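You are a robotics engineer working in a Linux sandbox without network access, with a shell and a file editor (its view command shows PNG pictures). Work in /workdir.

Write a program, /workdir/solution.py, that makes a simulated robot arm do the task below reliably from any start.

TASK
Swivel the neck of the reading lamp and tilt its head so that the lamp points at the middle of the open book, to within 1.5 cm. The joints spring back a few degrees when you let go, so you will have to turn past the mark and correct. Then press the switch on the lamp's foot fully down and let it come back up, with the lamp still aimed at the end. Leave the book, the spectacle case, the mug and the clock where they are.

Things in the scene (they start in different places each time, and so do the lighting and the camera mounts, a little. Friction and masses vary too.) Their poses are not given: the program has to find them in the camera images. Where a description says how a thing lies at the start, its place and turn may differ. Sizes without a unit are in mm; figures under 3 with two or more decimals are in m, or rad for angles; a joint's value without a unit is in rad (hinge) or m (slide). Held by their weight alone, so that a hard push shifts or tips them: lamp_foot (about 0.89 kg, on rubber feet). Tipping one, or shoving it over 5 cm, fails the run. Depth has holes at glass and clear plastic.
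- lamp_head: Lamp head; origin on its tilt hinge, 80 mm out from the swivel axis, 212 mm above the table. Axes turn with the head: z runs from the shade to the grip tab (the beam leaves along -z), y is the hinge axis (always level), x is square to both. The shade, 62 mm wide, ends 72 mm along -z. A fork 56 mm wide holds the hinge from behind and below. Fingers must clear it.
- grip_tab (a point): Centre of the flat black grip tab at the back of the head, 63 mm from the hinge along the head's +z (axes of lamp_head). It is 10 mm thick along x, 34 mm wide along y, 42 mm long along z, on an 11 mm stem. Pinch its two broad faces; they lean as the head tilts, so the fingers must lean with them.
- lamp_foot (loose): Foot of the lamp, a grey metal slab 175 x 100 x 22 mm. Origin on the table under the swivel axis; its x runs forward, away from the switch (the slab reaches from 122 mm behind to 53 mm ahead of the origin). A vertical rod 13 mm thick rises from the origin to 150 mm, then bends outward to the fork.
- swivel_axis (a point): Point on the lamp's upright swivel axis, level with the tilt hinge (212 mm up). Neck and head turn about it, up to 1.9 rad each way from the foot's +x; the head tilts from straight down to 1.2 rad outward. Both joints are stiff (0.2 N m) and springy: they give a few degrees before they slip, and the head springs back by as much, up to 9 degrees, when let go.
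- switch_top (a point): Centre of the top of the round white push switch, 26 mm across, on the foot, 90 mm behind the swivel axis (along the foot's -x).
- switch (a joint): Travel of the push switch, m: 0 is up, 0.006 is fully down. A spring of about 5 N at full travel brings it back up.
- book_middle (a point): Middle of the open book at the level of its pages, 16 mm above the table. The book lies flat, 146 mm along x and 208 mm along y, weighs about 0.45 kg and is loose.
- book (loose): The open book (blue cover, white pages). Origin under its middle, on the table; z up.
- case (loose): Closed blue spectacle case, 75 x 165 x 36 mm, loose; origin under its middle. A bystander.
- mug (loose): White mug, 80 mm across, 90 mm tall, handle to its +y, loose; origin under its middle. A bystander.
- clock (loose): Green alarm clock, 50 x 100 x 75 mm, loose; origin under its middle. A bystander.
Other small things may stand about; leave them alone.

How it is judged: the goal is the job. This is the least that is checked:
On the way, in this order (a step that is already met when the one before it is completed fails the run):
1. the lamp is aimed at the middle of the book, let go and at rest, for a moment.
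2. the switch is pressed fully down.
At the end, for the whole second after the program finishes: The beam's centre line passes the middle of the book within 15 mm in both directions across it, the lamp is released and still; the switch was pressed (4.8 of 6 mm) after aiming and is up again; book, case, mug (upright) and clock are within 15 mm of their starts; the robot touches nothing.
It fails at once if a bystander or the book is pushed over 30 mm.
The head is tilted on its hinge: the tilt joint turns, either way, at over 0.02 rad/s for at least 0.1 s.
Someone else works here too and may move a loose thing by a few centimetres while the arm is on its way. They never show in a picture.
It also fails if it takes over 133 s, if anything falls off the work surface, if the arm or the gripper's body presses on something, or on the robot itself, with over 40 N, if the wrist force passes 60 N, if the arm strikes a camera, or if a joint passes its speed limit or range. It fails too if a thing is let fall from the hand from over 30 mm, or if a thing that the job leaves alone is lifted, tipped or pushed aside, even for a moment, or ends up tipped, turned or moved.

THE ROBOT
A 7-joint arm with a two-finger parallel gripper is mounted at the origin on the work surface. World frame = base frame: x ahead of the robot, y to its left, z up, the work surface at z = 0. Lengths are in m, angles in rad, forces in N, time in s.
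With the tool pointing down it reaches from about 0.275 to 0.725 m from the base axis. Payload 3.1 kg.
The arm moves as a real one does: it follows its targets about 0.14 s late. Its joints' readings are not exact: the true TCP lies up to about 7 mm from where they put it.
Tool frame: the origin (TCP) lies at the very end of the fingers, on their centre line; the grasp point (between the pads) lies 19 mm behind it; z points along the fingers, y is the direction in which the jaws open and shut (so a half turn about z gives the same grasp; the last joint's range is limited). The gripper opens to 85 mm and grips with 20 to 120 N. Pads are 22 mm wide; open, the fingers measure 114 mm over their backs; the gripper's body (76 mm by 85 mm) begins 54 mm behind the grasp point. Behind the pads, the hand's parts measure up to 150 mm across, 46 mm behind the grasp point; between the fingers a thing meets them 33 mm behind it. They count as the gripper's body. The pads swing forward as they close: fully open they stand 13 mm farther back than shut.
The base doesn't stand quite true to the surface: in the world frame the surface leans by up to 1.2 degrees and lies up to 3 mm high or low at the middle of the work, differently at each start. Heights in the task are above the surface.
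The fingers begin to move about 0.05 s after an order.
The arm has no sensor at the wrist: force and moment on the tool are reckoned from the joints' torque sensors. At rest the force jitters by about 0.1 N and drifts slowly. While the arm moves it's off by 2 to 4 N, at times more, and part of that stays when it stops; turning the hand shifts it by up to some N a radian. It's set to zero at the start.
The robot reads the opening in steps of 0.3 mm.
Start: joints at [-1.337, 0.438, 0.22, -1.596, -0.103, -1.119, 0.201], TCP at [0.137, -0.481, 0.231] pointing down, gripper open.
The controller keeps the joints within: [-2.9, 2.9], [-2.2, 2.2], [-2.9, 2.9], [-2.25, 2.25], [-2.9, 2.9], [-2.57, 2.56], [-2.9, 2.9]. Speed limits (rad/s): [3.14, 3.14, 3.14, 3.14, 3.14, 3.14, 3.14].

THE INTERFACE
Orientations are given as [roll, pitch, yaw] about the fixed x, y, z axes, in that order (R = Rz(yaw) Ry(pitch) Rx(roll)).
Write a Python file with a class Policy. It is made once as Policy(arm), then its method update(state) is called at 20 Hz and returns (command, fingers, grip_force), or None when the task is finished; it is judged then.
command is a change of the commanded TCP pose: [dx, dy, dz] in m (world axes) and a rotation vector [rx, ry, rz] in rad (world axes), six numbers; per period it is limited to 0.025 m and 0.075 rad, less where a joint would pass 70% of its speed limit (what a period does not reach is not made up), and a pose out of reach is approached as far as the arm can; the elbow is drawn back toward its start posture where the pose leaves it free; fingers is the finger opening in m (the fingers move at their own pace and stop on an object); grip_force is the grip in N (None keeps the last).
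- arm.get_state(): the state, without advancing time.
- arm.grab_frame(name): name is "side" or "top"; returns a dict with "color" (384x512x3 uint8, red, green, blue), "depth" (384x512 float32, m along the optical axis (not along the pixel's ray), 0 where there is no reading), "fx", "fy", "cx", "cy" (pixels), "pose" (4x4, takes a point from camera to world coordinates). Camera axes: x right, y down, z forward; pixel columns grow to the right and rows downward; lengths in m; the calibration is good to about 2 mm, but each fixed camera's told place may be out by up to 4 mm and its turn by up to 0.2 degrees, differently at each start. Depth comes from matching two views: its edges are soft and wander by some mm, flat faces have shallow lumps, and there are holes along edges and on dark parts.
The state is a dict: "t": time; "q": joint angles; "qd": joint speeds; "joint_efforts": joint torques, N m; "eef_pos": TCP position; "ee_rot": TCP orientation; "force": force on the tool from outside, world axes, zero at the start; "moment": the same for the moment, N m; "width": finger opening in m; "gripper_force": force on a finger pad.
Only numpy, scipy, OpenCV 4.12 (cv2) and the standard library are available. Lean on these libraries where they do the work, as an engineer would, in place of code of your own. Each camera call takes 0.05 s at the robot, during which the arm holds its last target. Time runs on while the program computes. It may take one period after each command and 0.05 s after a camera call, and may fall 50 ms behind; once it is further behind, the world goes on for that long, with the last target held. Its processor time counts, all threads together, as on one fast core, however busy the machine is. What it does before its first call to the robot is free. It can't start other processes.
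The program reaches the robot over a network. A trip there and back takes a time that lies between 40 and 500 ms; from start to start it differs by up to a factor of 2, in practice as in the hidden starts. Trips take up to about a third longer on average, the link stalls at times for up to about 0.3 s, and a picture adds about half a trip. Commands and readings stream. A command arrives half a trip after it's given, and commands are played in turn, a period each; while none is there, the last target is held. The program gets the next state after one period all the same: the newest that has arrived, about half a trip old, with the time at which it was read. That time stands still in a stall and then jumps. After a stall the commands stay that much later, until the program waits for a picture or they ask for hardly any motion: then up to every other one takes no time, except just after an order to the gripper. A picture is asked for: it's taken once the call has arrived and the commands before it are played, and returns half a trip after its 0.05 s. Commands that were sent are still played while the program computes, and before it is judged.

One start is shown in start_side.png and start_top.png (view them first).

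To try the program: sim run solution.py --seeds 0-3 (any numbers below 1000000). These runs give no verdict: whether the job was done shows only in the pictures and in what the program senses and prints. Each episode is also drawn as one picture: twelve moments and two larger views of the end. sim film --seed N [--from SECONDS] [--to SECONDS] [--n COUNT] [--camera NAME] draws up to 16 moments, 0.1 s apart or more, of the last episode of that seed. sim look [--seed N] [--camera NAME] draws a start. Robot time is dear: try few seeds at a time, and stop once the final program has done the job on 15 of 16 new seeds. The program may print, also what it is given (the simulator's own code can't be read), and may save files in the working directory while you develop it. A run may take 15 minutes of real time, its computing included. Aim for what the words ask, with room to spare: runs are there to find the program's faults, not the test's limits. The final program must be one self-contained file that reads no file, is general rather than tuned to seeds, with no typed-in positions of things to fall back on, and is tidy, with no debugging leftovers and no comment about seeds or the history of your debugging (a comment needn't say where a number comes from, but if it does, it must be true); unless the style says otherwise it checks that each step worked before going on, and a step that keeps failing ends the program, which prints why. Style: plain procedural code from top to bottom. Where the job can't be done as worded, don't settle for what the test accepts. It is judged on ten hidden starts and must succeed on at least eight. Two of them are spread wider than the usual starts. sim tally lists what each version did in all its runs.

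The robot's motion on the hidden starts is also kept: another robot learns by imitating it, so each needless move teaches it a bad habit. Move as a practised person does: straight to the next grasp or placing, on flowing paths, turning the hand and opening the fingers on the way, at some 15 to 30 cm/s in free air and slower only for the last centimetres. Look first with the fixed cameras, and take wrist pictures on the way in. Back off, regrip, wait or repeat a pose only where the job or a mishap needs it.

View /workdir/start_side.png

View /workdir/start_top.png

```bash
cd /workdir; ls -la; sim --help; sim run --help; sim look --help; sim film --help; nproc; python3 -c "import numpy, scipy, cv2; print(numpy.__version__, scipy.__version__)"; python3 -c "import matplotlib; print(matplotlib.__version__)"
```

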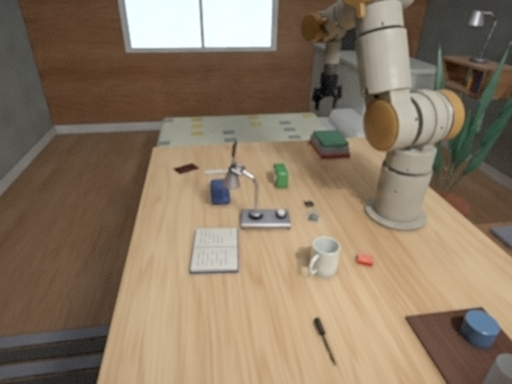

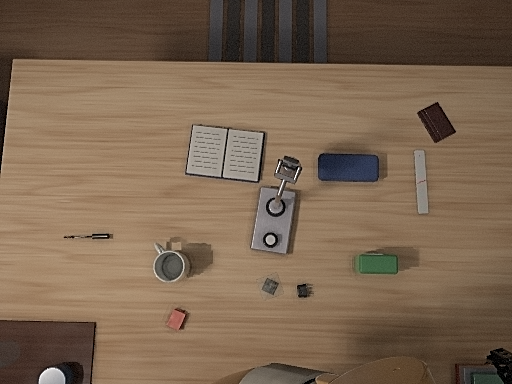

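```text
total 512
drwxr-xr-x  3 agent agent   4096 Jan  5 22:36 .
drwxr-xr-x 23 root  root    4096 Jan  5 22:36 ..
drwxr-xr-x  2 agent agent   4096 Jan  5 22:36 pics
-rw-r--r--  1 agent agent 241111 Jan  1  1970 start_side.png
-rw-r--r--  1 agent agent 269665 Jan  1  1970 start_top.png
usage: sim [-h] {run,look,film,tally} ...

positional arguments:
  {run,look,film,tally}

options:
  -h, --help            show this help message and exit
usage: sim run [-h] [--seeds SEEDS] [--film] program

positional arguments:
  program

options:
  -h, --help     show this help message and exit
  --seeds SEEDS
  --film
usage: sim look [-h] [--seed SEED] [--camera CAMERA]

options:
  -h, --help       show this help message and exit
  --seed SEED
  --camera CAMERA
usage: sim film [-h] [--seed SEED] [--from START] [--to STOP] [--n N]
                [--camera CAMERA]

options:
  -h, --help       show this help message and exit
  --seed SEED
  --from START
  --to STOP
  --n N
  --camera CAMERA
4
2.3.5 1.16.1
Traceback (most recent call last):
  File "<string>", line 1, in <module>
    import matplotlib; print(matplotlib.__version__)
    ^^^^^^^^^^^^^^^^^
ModuleNotFoundError: No module named 'matplotlib'
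```

```bash
cd /workdir; mkdir -p data dev; cat > dev/cap.py <<'E'
import numpy as np, pickle, time, os
class Policy:
    def __init__(s, arm):
        s.arm=arm
    def update(s, st):
        print(st)
        fr={'st':st}
        for k in range(3):
            for n in ('top','side'):
                fr[n+str(k)]=s.arm.grab_frame(n)
                print(s.arm.get_state()['t'])
        i=len([f for f in os.listdir('/workdir/data') if f.startswith('cap')])
        pickle.dump(fr,open('/workdir/data/cap%d.pkl'%i,'wb'))
        return None
E
time sim run dev/cap.py --seeds 0; ls data pics; sim look --seed 1; sim tally
```

```text
seed 0: ran (5.4 s)
  peaks (forces smoothed over 0.04 s; joint_speed as a share of its limit): {'wrist_N': 0.24, 'joint_speed': 0.0}
  printed:
    {'t': 0.0, 'q': array([-1.3365387 ,  0.43796883,  0.22059421, -1.60173069, -0.10166935,
           -1.11942886,  0.20130428]), 'qd': array([-0.00377013, -0.00115369, -0.00321796,  0.00041704, -0.00086337,
            0.00041655,  0.00044002]), 'joint_efforts': array([-7.89672844e-01, -8.71233374e+01, -3.36439524e+00,  2.11785628e+01,
           -1.88004989e+00, -4.05791014e-02,  1.27656199e-02]), 'eef_pos': array([ 0.13685395, -0.47773711,  0.22936319]), 'ee_rot': array([-3.14108967,  0.00628141, -1.29205799]), 'force': array([0., 0., 0.]), 'moment': array([-0.00160873, -0.00104058, -0.00241978]), 'gripper_force': 0.0, 'width': 0.085316}
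    0.4917
    1.1583
    1.7833
    2.4667
    3.1333
    3.9083
1 run
data:
cap0.pkl

pics:
picture: /workdir/pics/look_1.png
version 1, dev/cap.py: 1 runs, on seeds 0; peak wrist force 0 N, highest fall 0 mm, largest shift of a thing to be left alone 0 mm
The program as it stands hasn't run.

real	0m6.242s
user	0m0.022s
sys	0m0.004s
```

```bash
cd /workdir; sed -i 's/range(3)/range(2)/; s/print(st)/pass/' dev/cap.py; sim run dev/cap.py --seeds 1-7; ls data pics; cat > dev/v.py <<'E'
import pickle,numpy as np,cv2,sys
np.set_printoptions(precision=4,suppress=True)
d=pickle.load(open('data/cap0.pkl','rb'))
ims=[]
for n in ('top0','side0'):
    f=d[n]; print({k:v for k,v in f.items() if k not in('color','depth')})
    z=f['depth']; v,u=np.mgrid[:384,:512]
    P=np.stack([(u-f['cx'])/f['fx']*z,(v-f['cy'])/f['fy']*z,z],-1)@f['pose'][:3,:3].T+f['pose'][:3,3]
    h=cv2.applyColorMap(np.clip((P[...,2]+.02)/.32*255,0,255).astype(np.uint8),cv2.COLORMAP_TURBO); h[z==0]=0
    sl=np.s_[110:270,170:330] if n=='top0' else np.s_[125:285,175:335]
    ims.append(np.hstack([cv2.resize(a[sl],None,fx=4.5,fy=4.5,interpolation=cv2.INTER_NEAREST) for a in (f['color'][...,::-1],h)]))
cv2.imwrite('pics/v.png',np.vstack(ims))
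E
python3 dev/v.py
```

View /workdir/pics/v.png

View /workdir/pics/look_1.png

```text
seed 1: ran (4.38 s)
  peaks (forces smoothed over 0.04 s; joint_speed as a share of its limit): {'wrist_N': 0.24, 'joint_speed': 0.0}
  printed:
    0.5417
    1.1917
    1.8917
    2.85
seed 2: ran (4.59 s)
  peaks (forces smoothed over 0.04 s; joint_speed as a share of its limit): {'wrist_N': 0.24, 'joint_speed': 0.0}
  printed:
    0.5167
    1.375
    2.15
    3.05
seed 3: ran (4.69 s)
  peaks (forces smoothed over 0.04 s; joint_speed as a share of its limit): {'wrist_N': 0.24, 'joint_speed': 0.0}
  printed:
    0.6
    1.35
    2.3083
    3.1417
seed 4: ran (4.48 s)
  peaks (forces smoothed over 0.04 s; joint_speed as a share of its limit): {'wrist_N': 0.32, 'joint_speed': 0.0}
  printed:
    0.525
    1.45
    2.1583
    2.925
seed 5: ran (4.02 s)
  peaks (forces smoothed over 0.04 s; joint_speed as a share of its limit): {'wrist_N': 0.31, 'joint_speed': 0.0}
  printed:
    0.5333
    1.1917
    1.85
    2.5
seed 6: ran (4.79 s)
  peaks (forces smoothed over 0.04 s; joint_speed as a share of its limit): {'wrist_N': 0.48, 'joint_speed': 0.0}
  printed:
    0.5333
    1.4667
    2.35
    3.2083
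seed 7: ran (4.11 s)
  peaks (forces smoothed over 0.04 s; joint_speed as a share of its limit): {'wrist_N': 0.44, 'joint_speed': 0.0}
  printed:
    0.55
    1.2583
    1.9333
    2.6167
7 run
data:
cap0.pkl
cap1.pkl
cap2.pkl
cap3.pkl
cap4.pkl
cap5.pkl
cap6.pkl
cap7.pkl

pics:
look_1.png
{'fx': 474.54487522615955, 'fy': 474.54487522615955, 'cx': 255.525805081752, 'cy': 191.35150666294004, 'pose': array([[-0.0059, -0.987 ,  0.1608,  0.348 ],
       [-0.9999,  0.0073,  0.008 , -0.0044],
       [-0.0091, -0.1608, -0.9869,  1.302 ],
       [ 0.    ,  0.    ,  0.    ,  1.    ]])}
{'fx': 353.9991662713335, 'fy': 353.9991662713335, 'cx': 252.84214918593824, 'cy': 183.9579061434561, 'pose': array([[-0.9877,  0.0609, -0.1439,  0.6995],
       [ 0.1551,  0.4946, -0.8551,  0.9848],
       [ 0.0191, -0.867 , -0.498 ,  0.7454],
       [ 0.    ,  0.    ,  0.    ,  1.    ]])}
```

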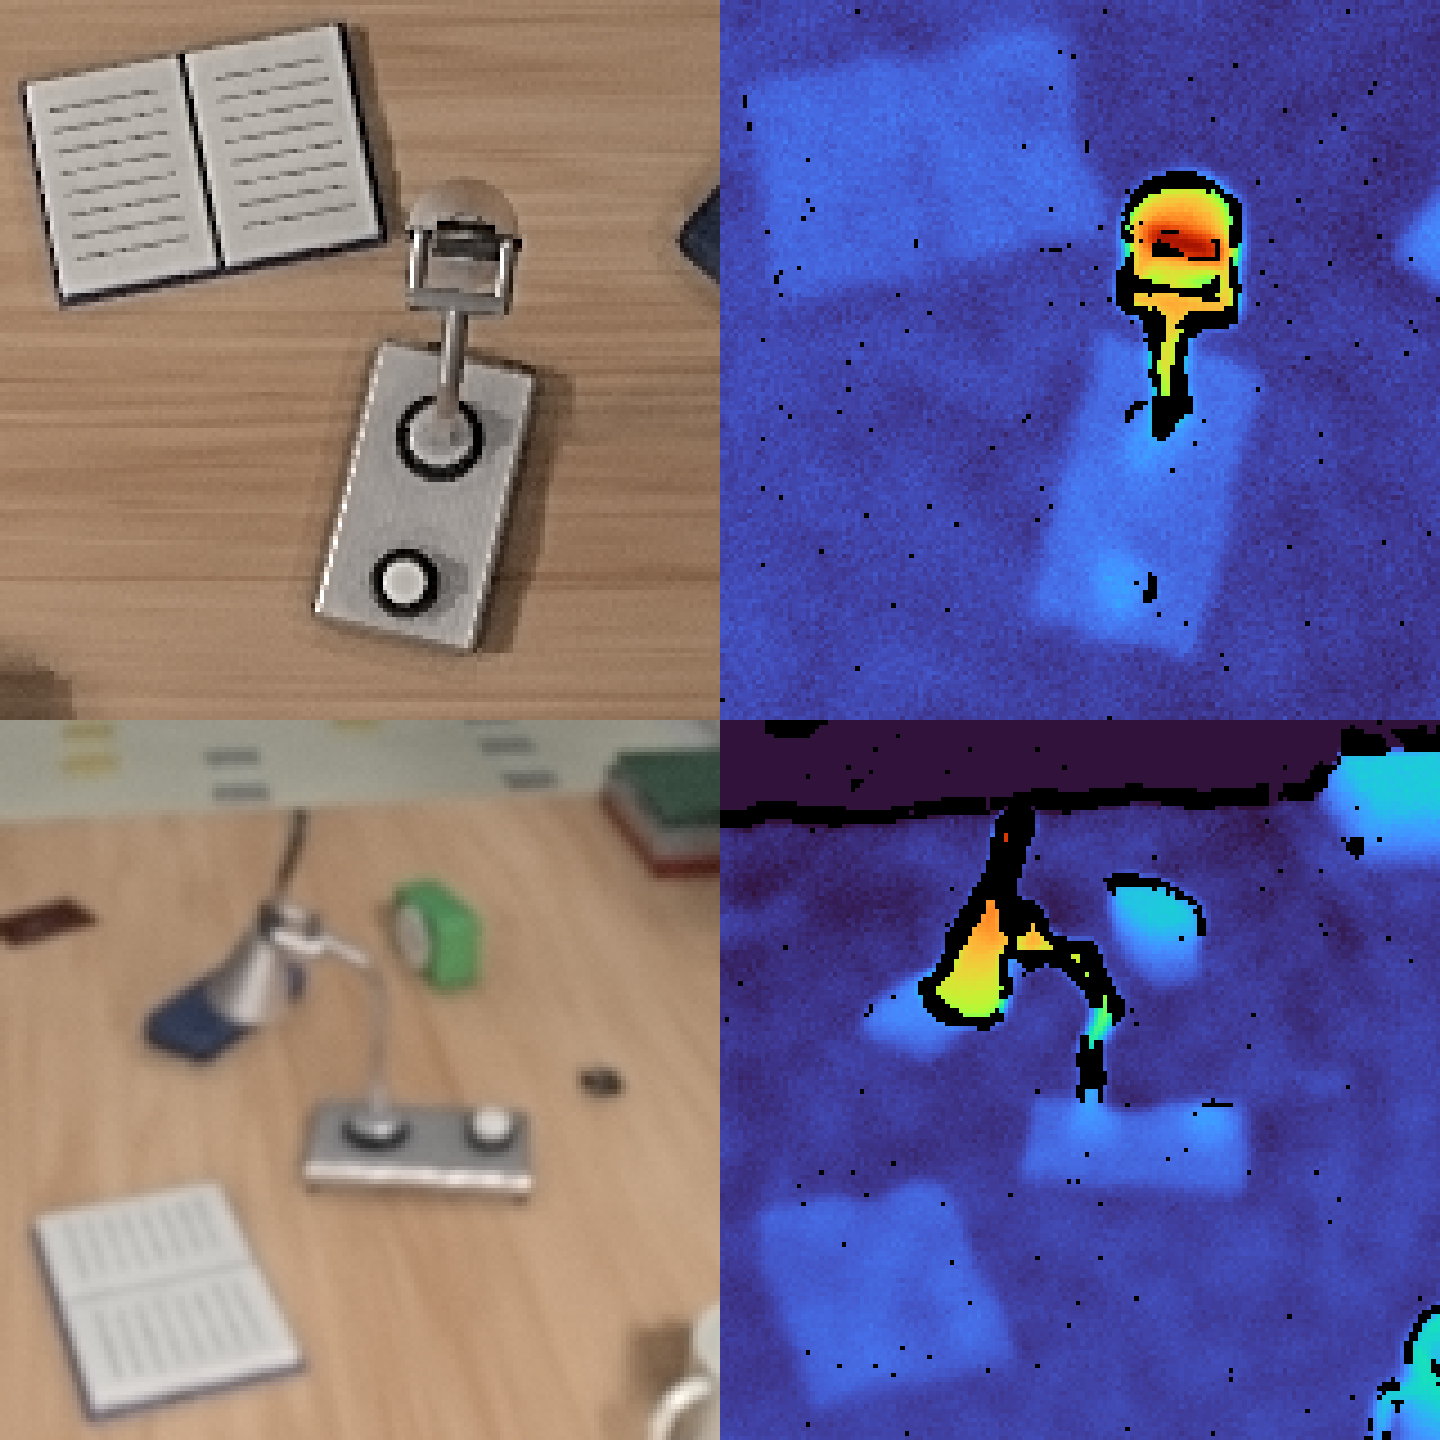

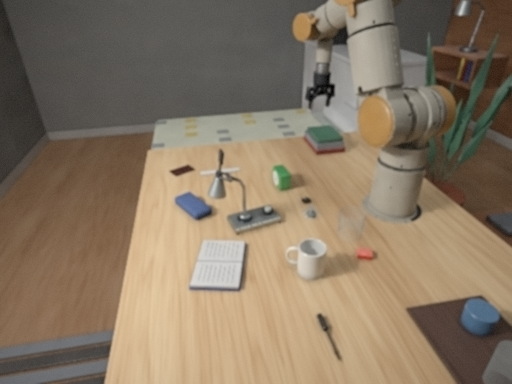

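```bash
cd /workdir; cat > dev/v2.py <<'E'
import pickle,numpy as np,cv2,sys
np.set_printoptions(precision=4,suppress=True)
T=[];S=[];Z=[];Z2=[]
for i in range(8):
    d=pickle.load(open('data/cap%d.pkl'%i,'rb'))
    T.append(d['top0']['color'][...,::-1]); S.append(d['side0']['color'][...,::-1])
    Z.append(cv2.resize(S[-1][120:260,180:320],None,fx=3.4,fy=3.4,interpolation=cv2.INTER_CUBIC))
    Z2.append(cv2.resize(T[-1][130:270,200:340],None,fx=3.4,fy=3.4,interpolation=cv2.INTER_CUBIC))
    print(d['top0']['pose'][:3,3],d['side0']['pose'][:3,3],d['top0']['fx'],d['side0']['fx'],d['st']['eef_pos'],d['st']['q'])
T.append(T[0]*0)
cv2.imwrite('pics/t.png',np.vstack([np.hstack(T[i:i+3]) for i in (0,3,6)]))
cv2.imwrite('pics/s.png',np.vstack([np.hstack(Z[:4]),np.hstack(Z2[:4]),np.hstack(Z[4:]),np.hstack(Z2[4:])]))
E
python3 dev/v2.py
```

View /workdir/pics/t.png

View /workdir/pics/s.png

```text
[ 0.348  -0.0044  1.302 ] [0.6995 0.9848 0.7454] 474.54487522615955 353.9991662713335 [ 0.1369 -0.4777  0.2294] [-1.3365  0.438   0.2206 -1.6017 -0.1017 -1.1194  0.2013]
[0.3545 0.0214 1.325 ] [0.7111 1.0084 0.742 ] 474.54487522615955 353.9991662713335 [ 0.1378 -0.4805  0.2311] [-1.3368  0.438   0.2205 -1.5958 -0.1017 -1.1194  0.2013]
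[0.3488 0.0118 1.3315] [0.7234 0.9838 0.758 ] 474.54487522615955 353.9991662713335 [ 0.1376 -0.4795  0.2275] [-1.3367  0.4452  0.2205 -1.596  -0.1017 -1.1194  0.2013]
[0.3292 0.0133 1.3205] [0.6643 1.0107 0.738 ] 474.54487522615955 353.9991662713335 [ 0.1381 -0.4804  0.2311] [-1.3364  0.438   0.2207 -1.5958 -0.1016 -1.1194  0.2013]
[0.3376 0.0195 1.3241] [0.6918 0.9995 0.7813] 474.54487522615955 353.9991662713335 [ 0.1369 -0.4777  0.2294] [-1.3365  0.438   0.2206 -1.6017 -0.1017 -1.1194  0.2013]
[0.3419 0.0099 1.3127] [0.6832 0.9914 0.7664] 474.54487522615955 353.9991662713335 [ 0.1377 -0.4794  0.2275] [-1.3365  0.4451  0.2206 -1.596  -0.1017 -1.1194  0.2013]
[ 0.3176 -0.0096  1.3048] [0.6742 0.9753 0.7697] 474.54487522615955 353.9991662713335 [ 0.1368 -0.4767  0.2258] [-1.3364  0.4452  0.2207 -1.6018 -0.1016 -1.1194  0.2013]
[0.3883 0.0014 1.3188] [0.7109 0.9891 0.7469] 474.54487522615955 353.9991662713335 [ 0.1365 -0.4768  0.2258] [-1.3367  0.4452  0.2206 -1.6017 -0.1017 -1.1194  0.2013]
```

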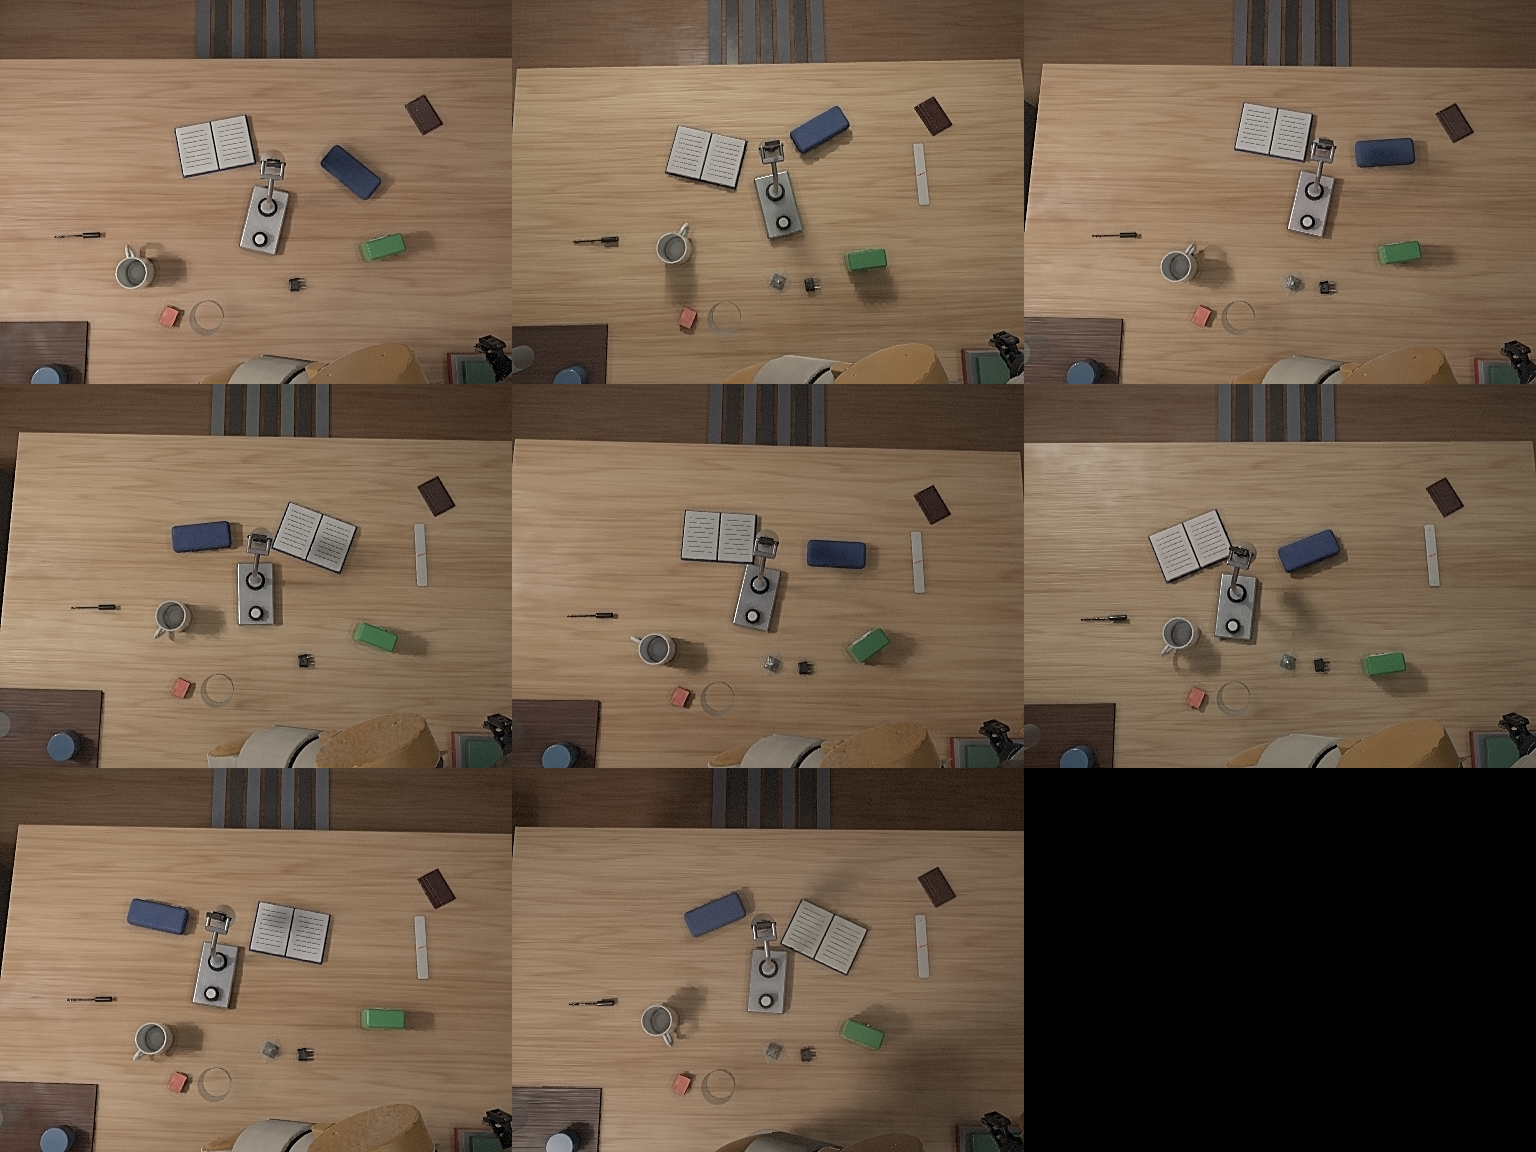

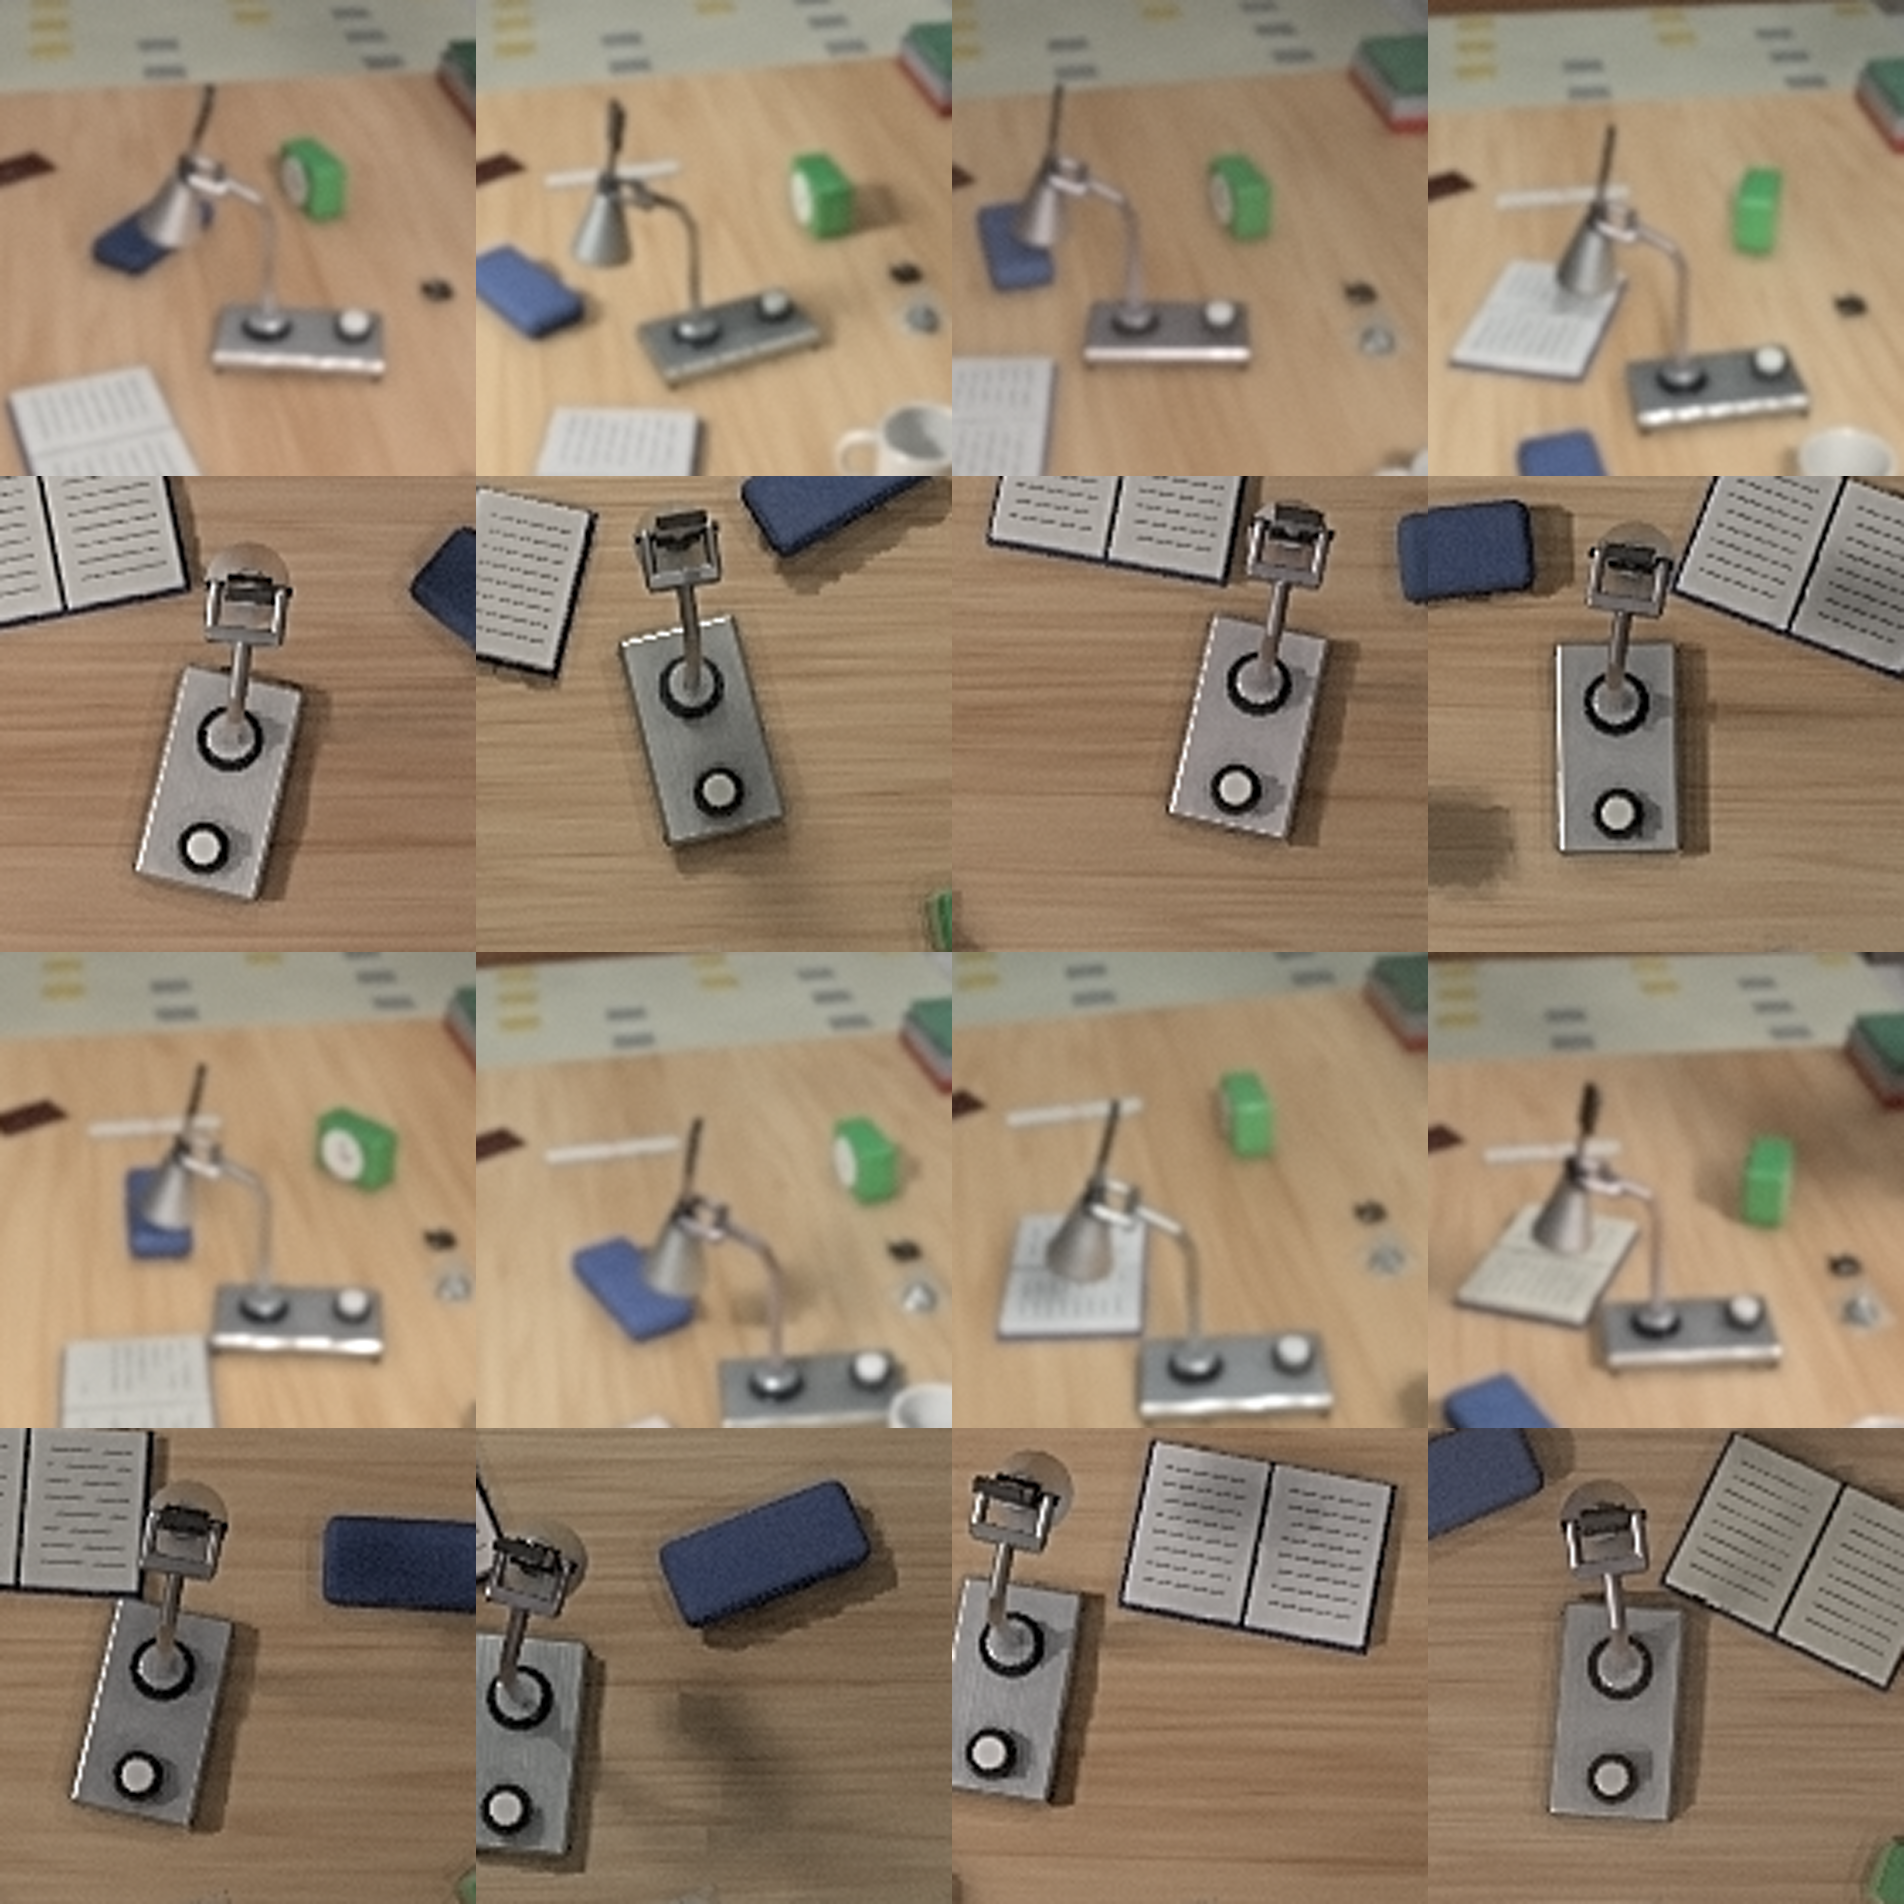

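```bash
cd /workdir; sim look --seed 0 --camera foo; cat > dev/v3.py <<'E'
import pickle,numpy as np,cv2,sys
np.set_printoptions(precision=4,suppress=True)
def cloud(f):
    z=f['depth']; v,u=np.mgrid[:384,:512]
    return np.stack([(u-f['cx'])/f['fx']*z,(v-f['cy'])/f['fy']*z,z],-1)@f['pose'][:3,:3].T+f['pose'][:3,3]
ims=[]
for i in range(8):
    d=pickle.load(open('data/cap%d.pkl'%i,'rb')); row=[]
    for n in ('top0','top1','side0'):
        f=d[n];P=cloud(f)
        m=(f['depth']>0)&(abs(P[...,2])<.03)&(P[...,0]>.15)&(P[...,0]<.85)&(abs(P[...,1])<.5)
        p=P[m];A=np.c_[p[:,0]-.5,p[:,1],np.ones(len(p))];k=np.ones(len(p),bool)
        for th in(.01,.006,.005,.005):
            c=np.linalg.lstsq(A[k],p[k,2],rcond=None)[0];r=p[:,2]-A@c;k=abs(r)<th
        print(i,n,np.degrees(c[:2]),c[2]*1e3,r[k].std()*1e3)
        r=P[...,2]-c[0]*(P[...,0]-.5)-c[1]*P[...,1]-c[2]
        h=cv2.applyColorMap(np.clip((r+.01)/.04*255,0,255).astype(np.uint8),cv2.COLORMAP_TURBO); h[f['depth']==0]=0
        row.append(h)
    if i<3: ims.append(np.hstack(row))
cv2.imwrite('pics/v.png',np.vstack(ims))
E
python3 dev/v3.py
```

View /workdir/pics/v.png

```text
0 top0 [-0.0267  0.7258] 0.17503787410022248 2.4998290393270253
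0 top1 [-0.0245  0.7079] 0.004274466519616052 2.492622233567288
0 side0 [-0.3077  0.6432] -0.5540134421456011 2.207906293131721
1 top0 [-1.0339  0.126 ] -2.8558578343485452 2.506163244044539
1 top1 [-1.0672  0.1344] -2.895267609933523 2.520634793735202
1 side0 [-1.1566 -0.1868] 2.8598248975993106 2.20463072730346
2 top0 [-0.7331 -0.2118] 1.943189650519938 2.5097235471605956
2 top1 [-0.7326 -0.2279] 1.9810790020442277 2.52607854585696
2 side0 [-0.8081 -0.1825] 0.8591147427059496 2.2377648533307464
3 top0 [1.1081 0.2005] -5.650979976703349 2.533694087309148
3 top1 [1.0465 0.1982] -5.524985278310384 2.5231602287746018
3 side0 [1.0666 0.0512] 5.3129087524948755 2.206013833173944
4 top0 [0.3819 0.8058] 0.7744994918277197 2.535550635698616
4 top1 [0.3589 0.8072] 0.7895661286512584 2.541814809317961
4 side0 [0.3652 0.783 ] 1.215771156882549 2.2066465573835736
5 top0 [-0.0613  0.9889] -3.881930384809181 2.5186457642227524
5 top1 [-0.0718  0.9896] -3.7418667983664835 2.5093538743626063
5 side0 [-0.03    1.0365] -4.025266653786862 2.196878229394052
6 top0 [0.5985 0.8536] 3.6409620054960725 2.497303197864909
6 top1 [0.5803 0.8512] 3.6806673426079475 2.499602378833738
6 side0 [0.5368 0.7843] 4.194269929585233 2.1900311749677446
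7 top0 [-0.7656  0.0092] -0.101460341070878 2.509323059755756
7 top1 [-0.7899  0.0297] -0.2065468925091381 2.5228000628811063
7 side0 [-0.6695  0.0978] 7.867106426582041 2.198819779298755
refused: cameras: side, top
```

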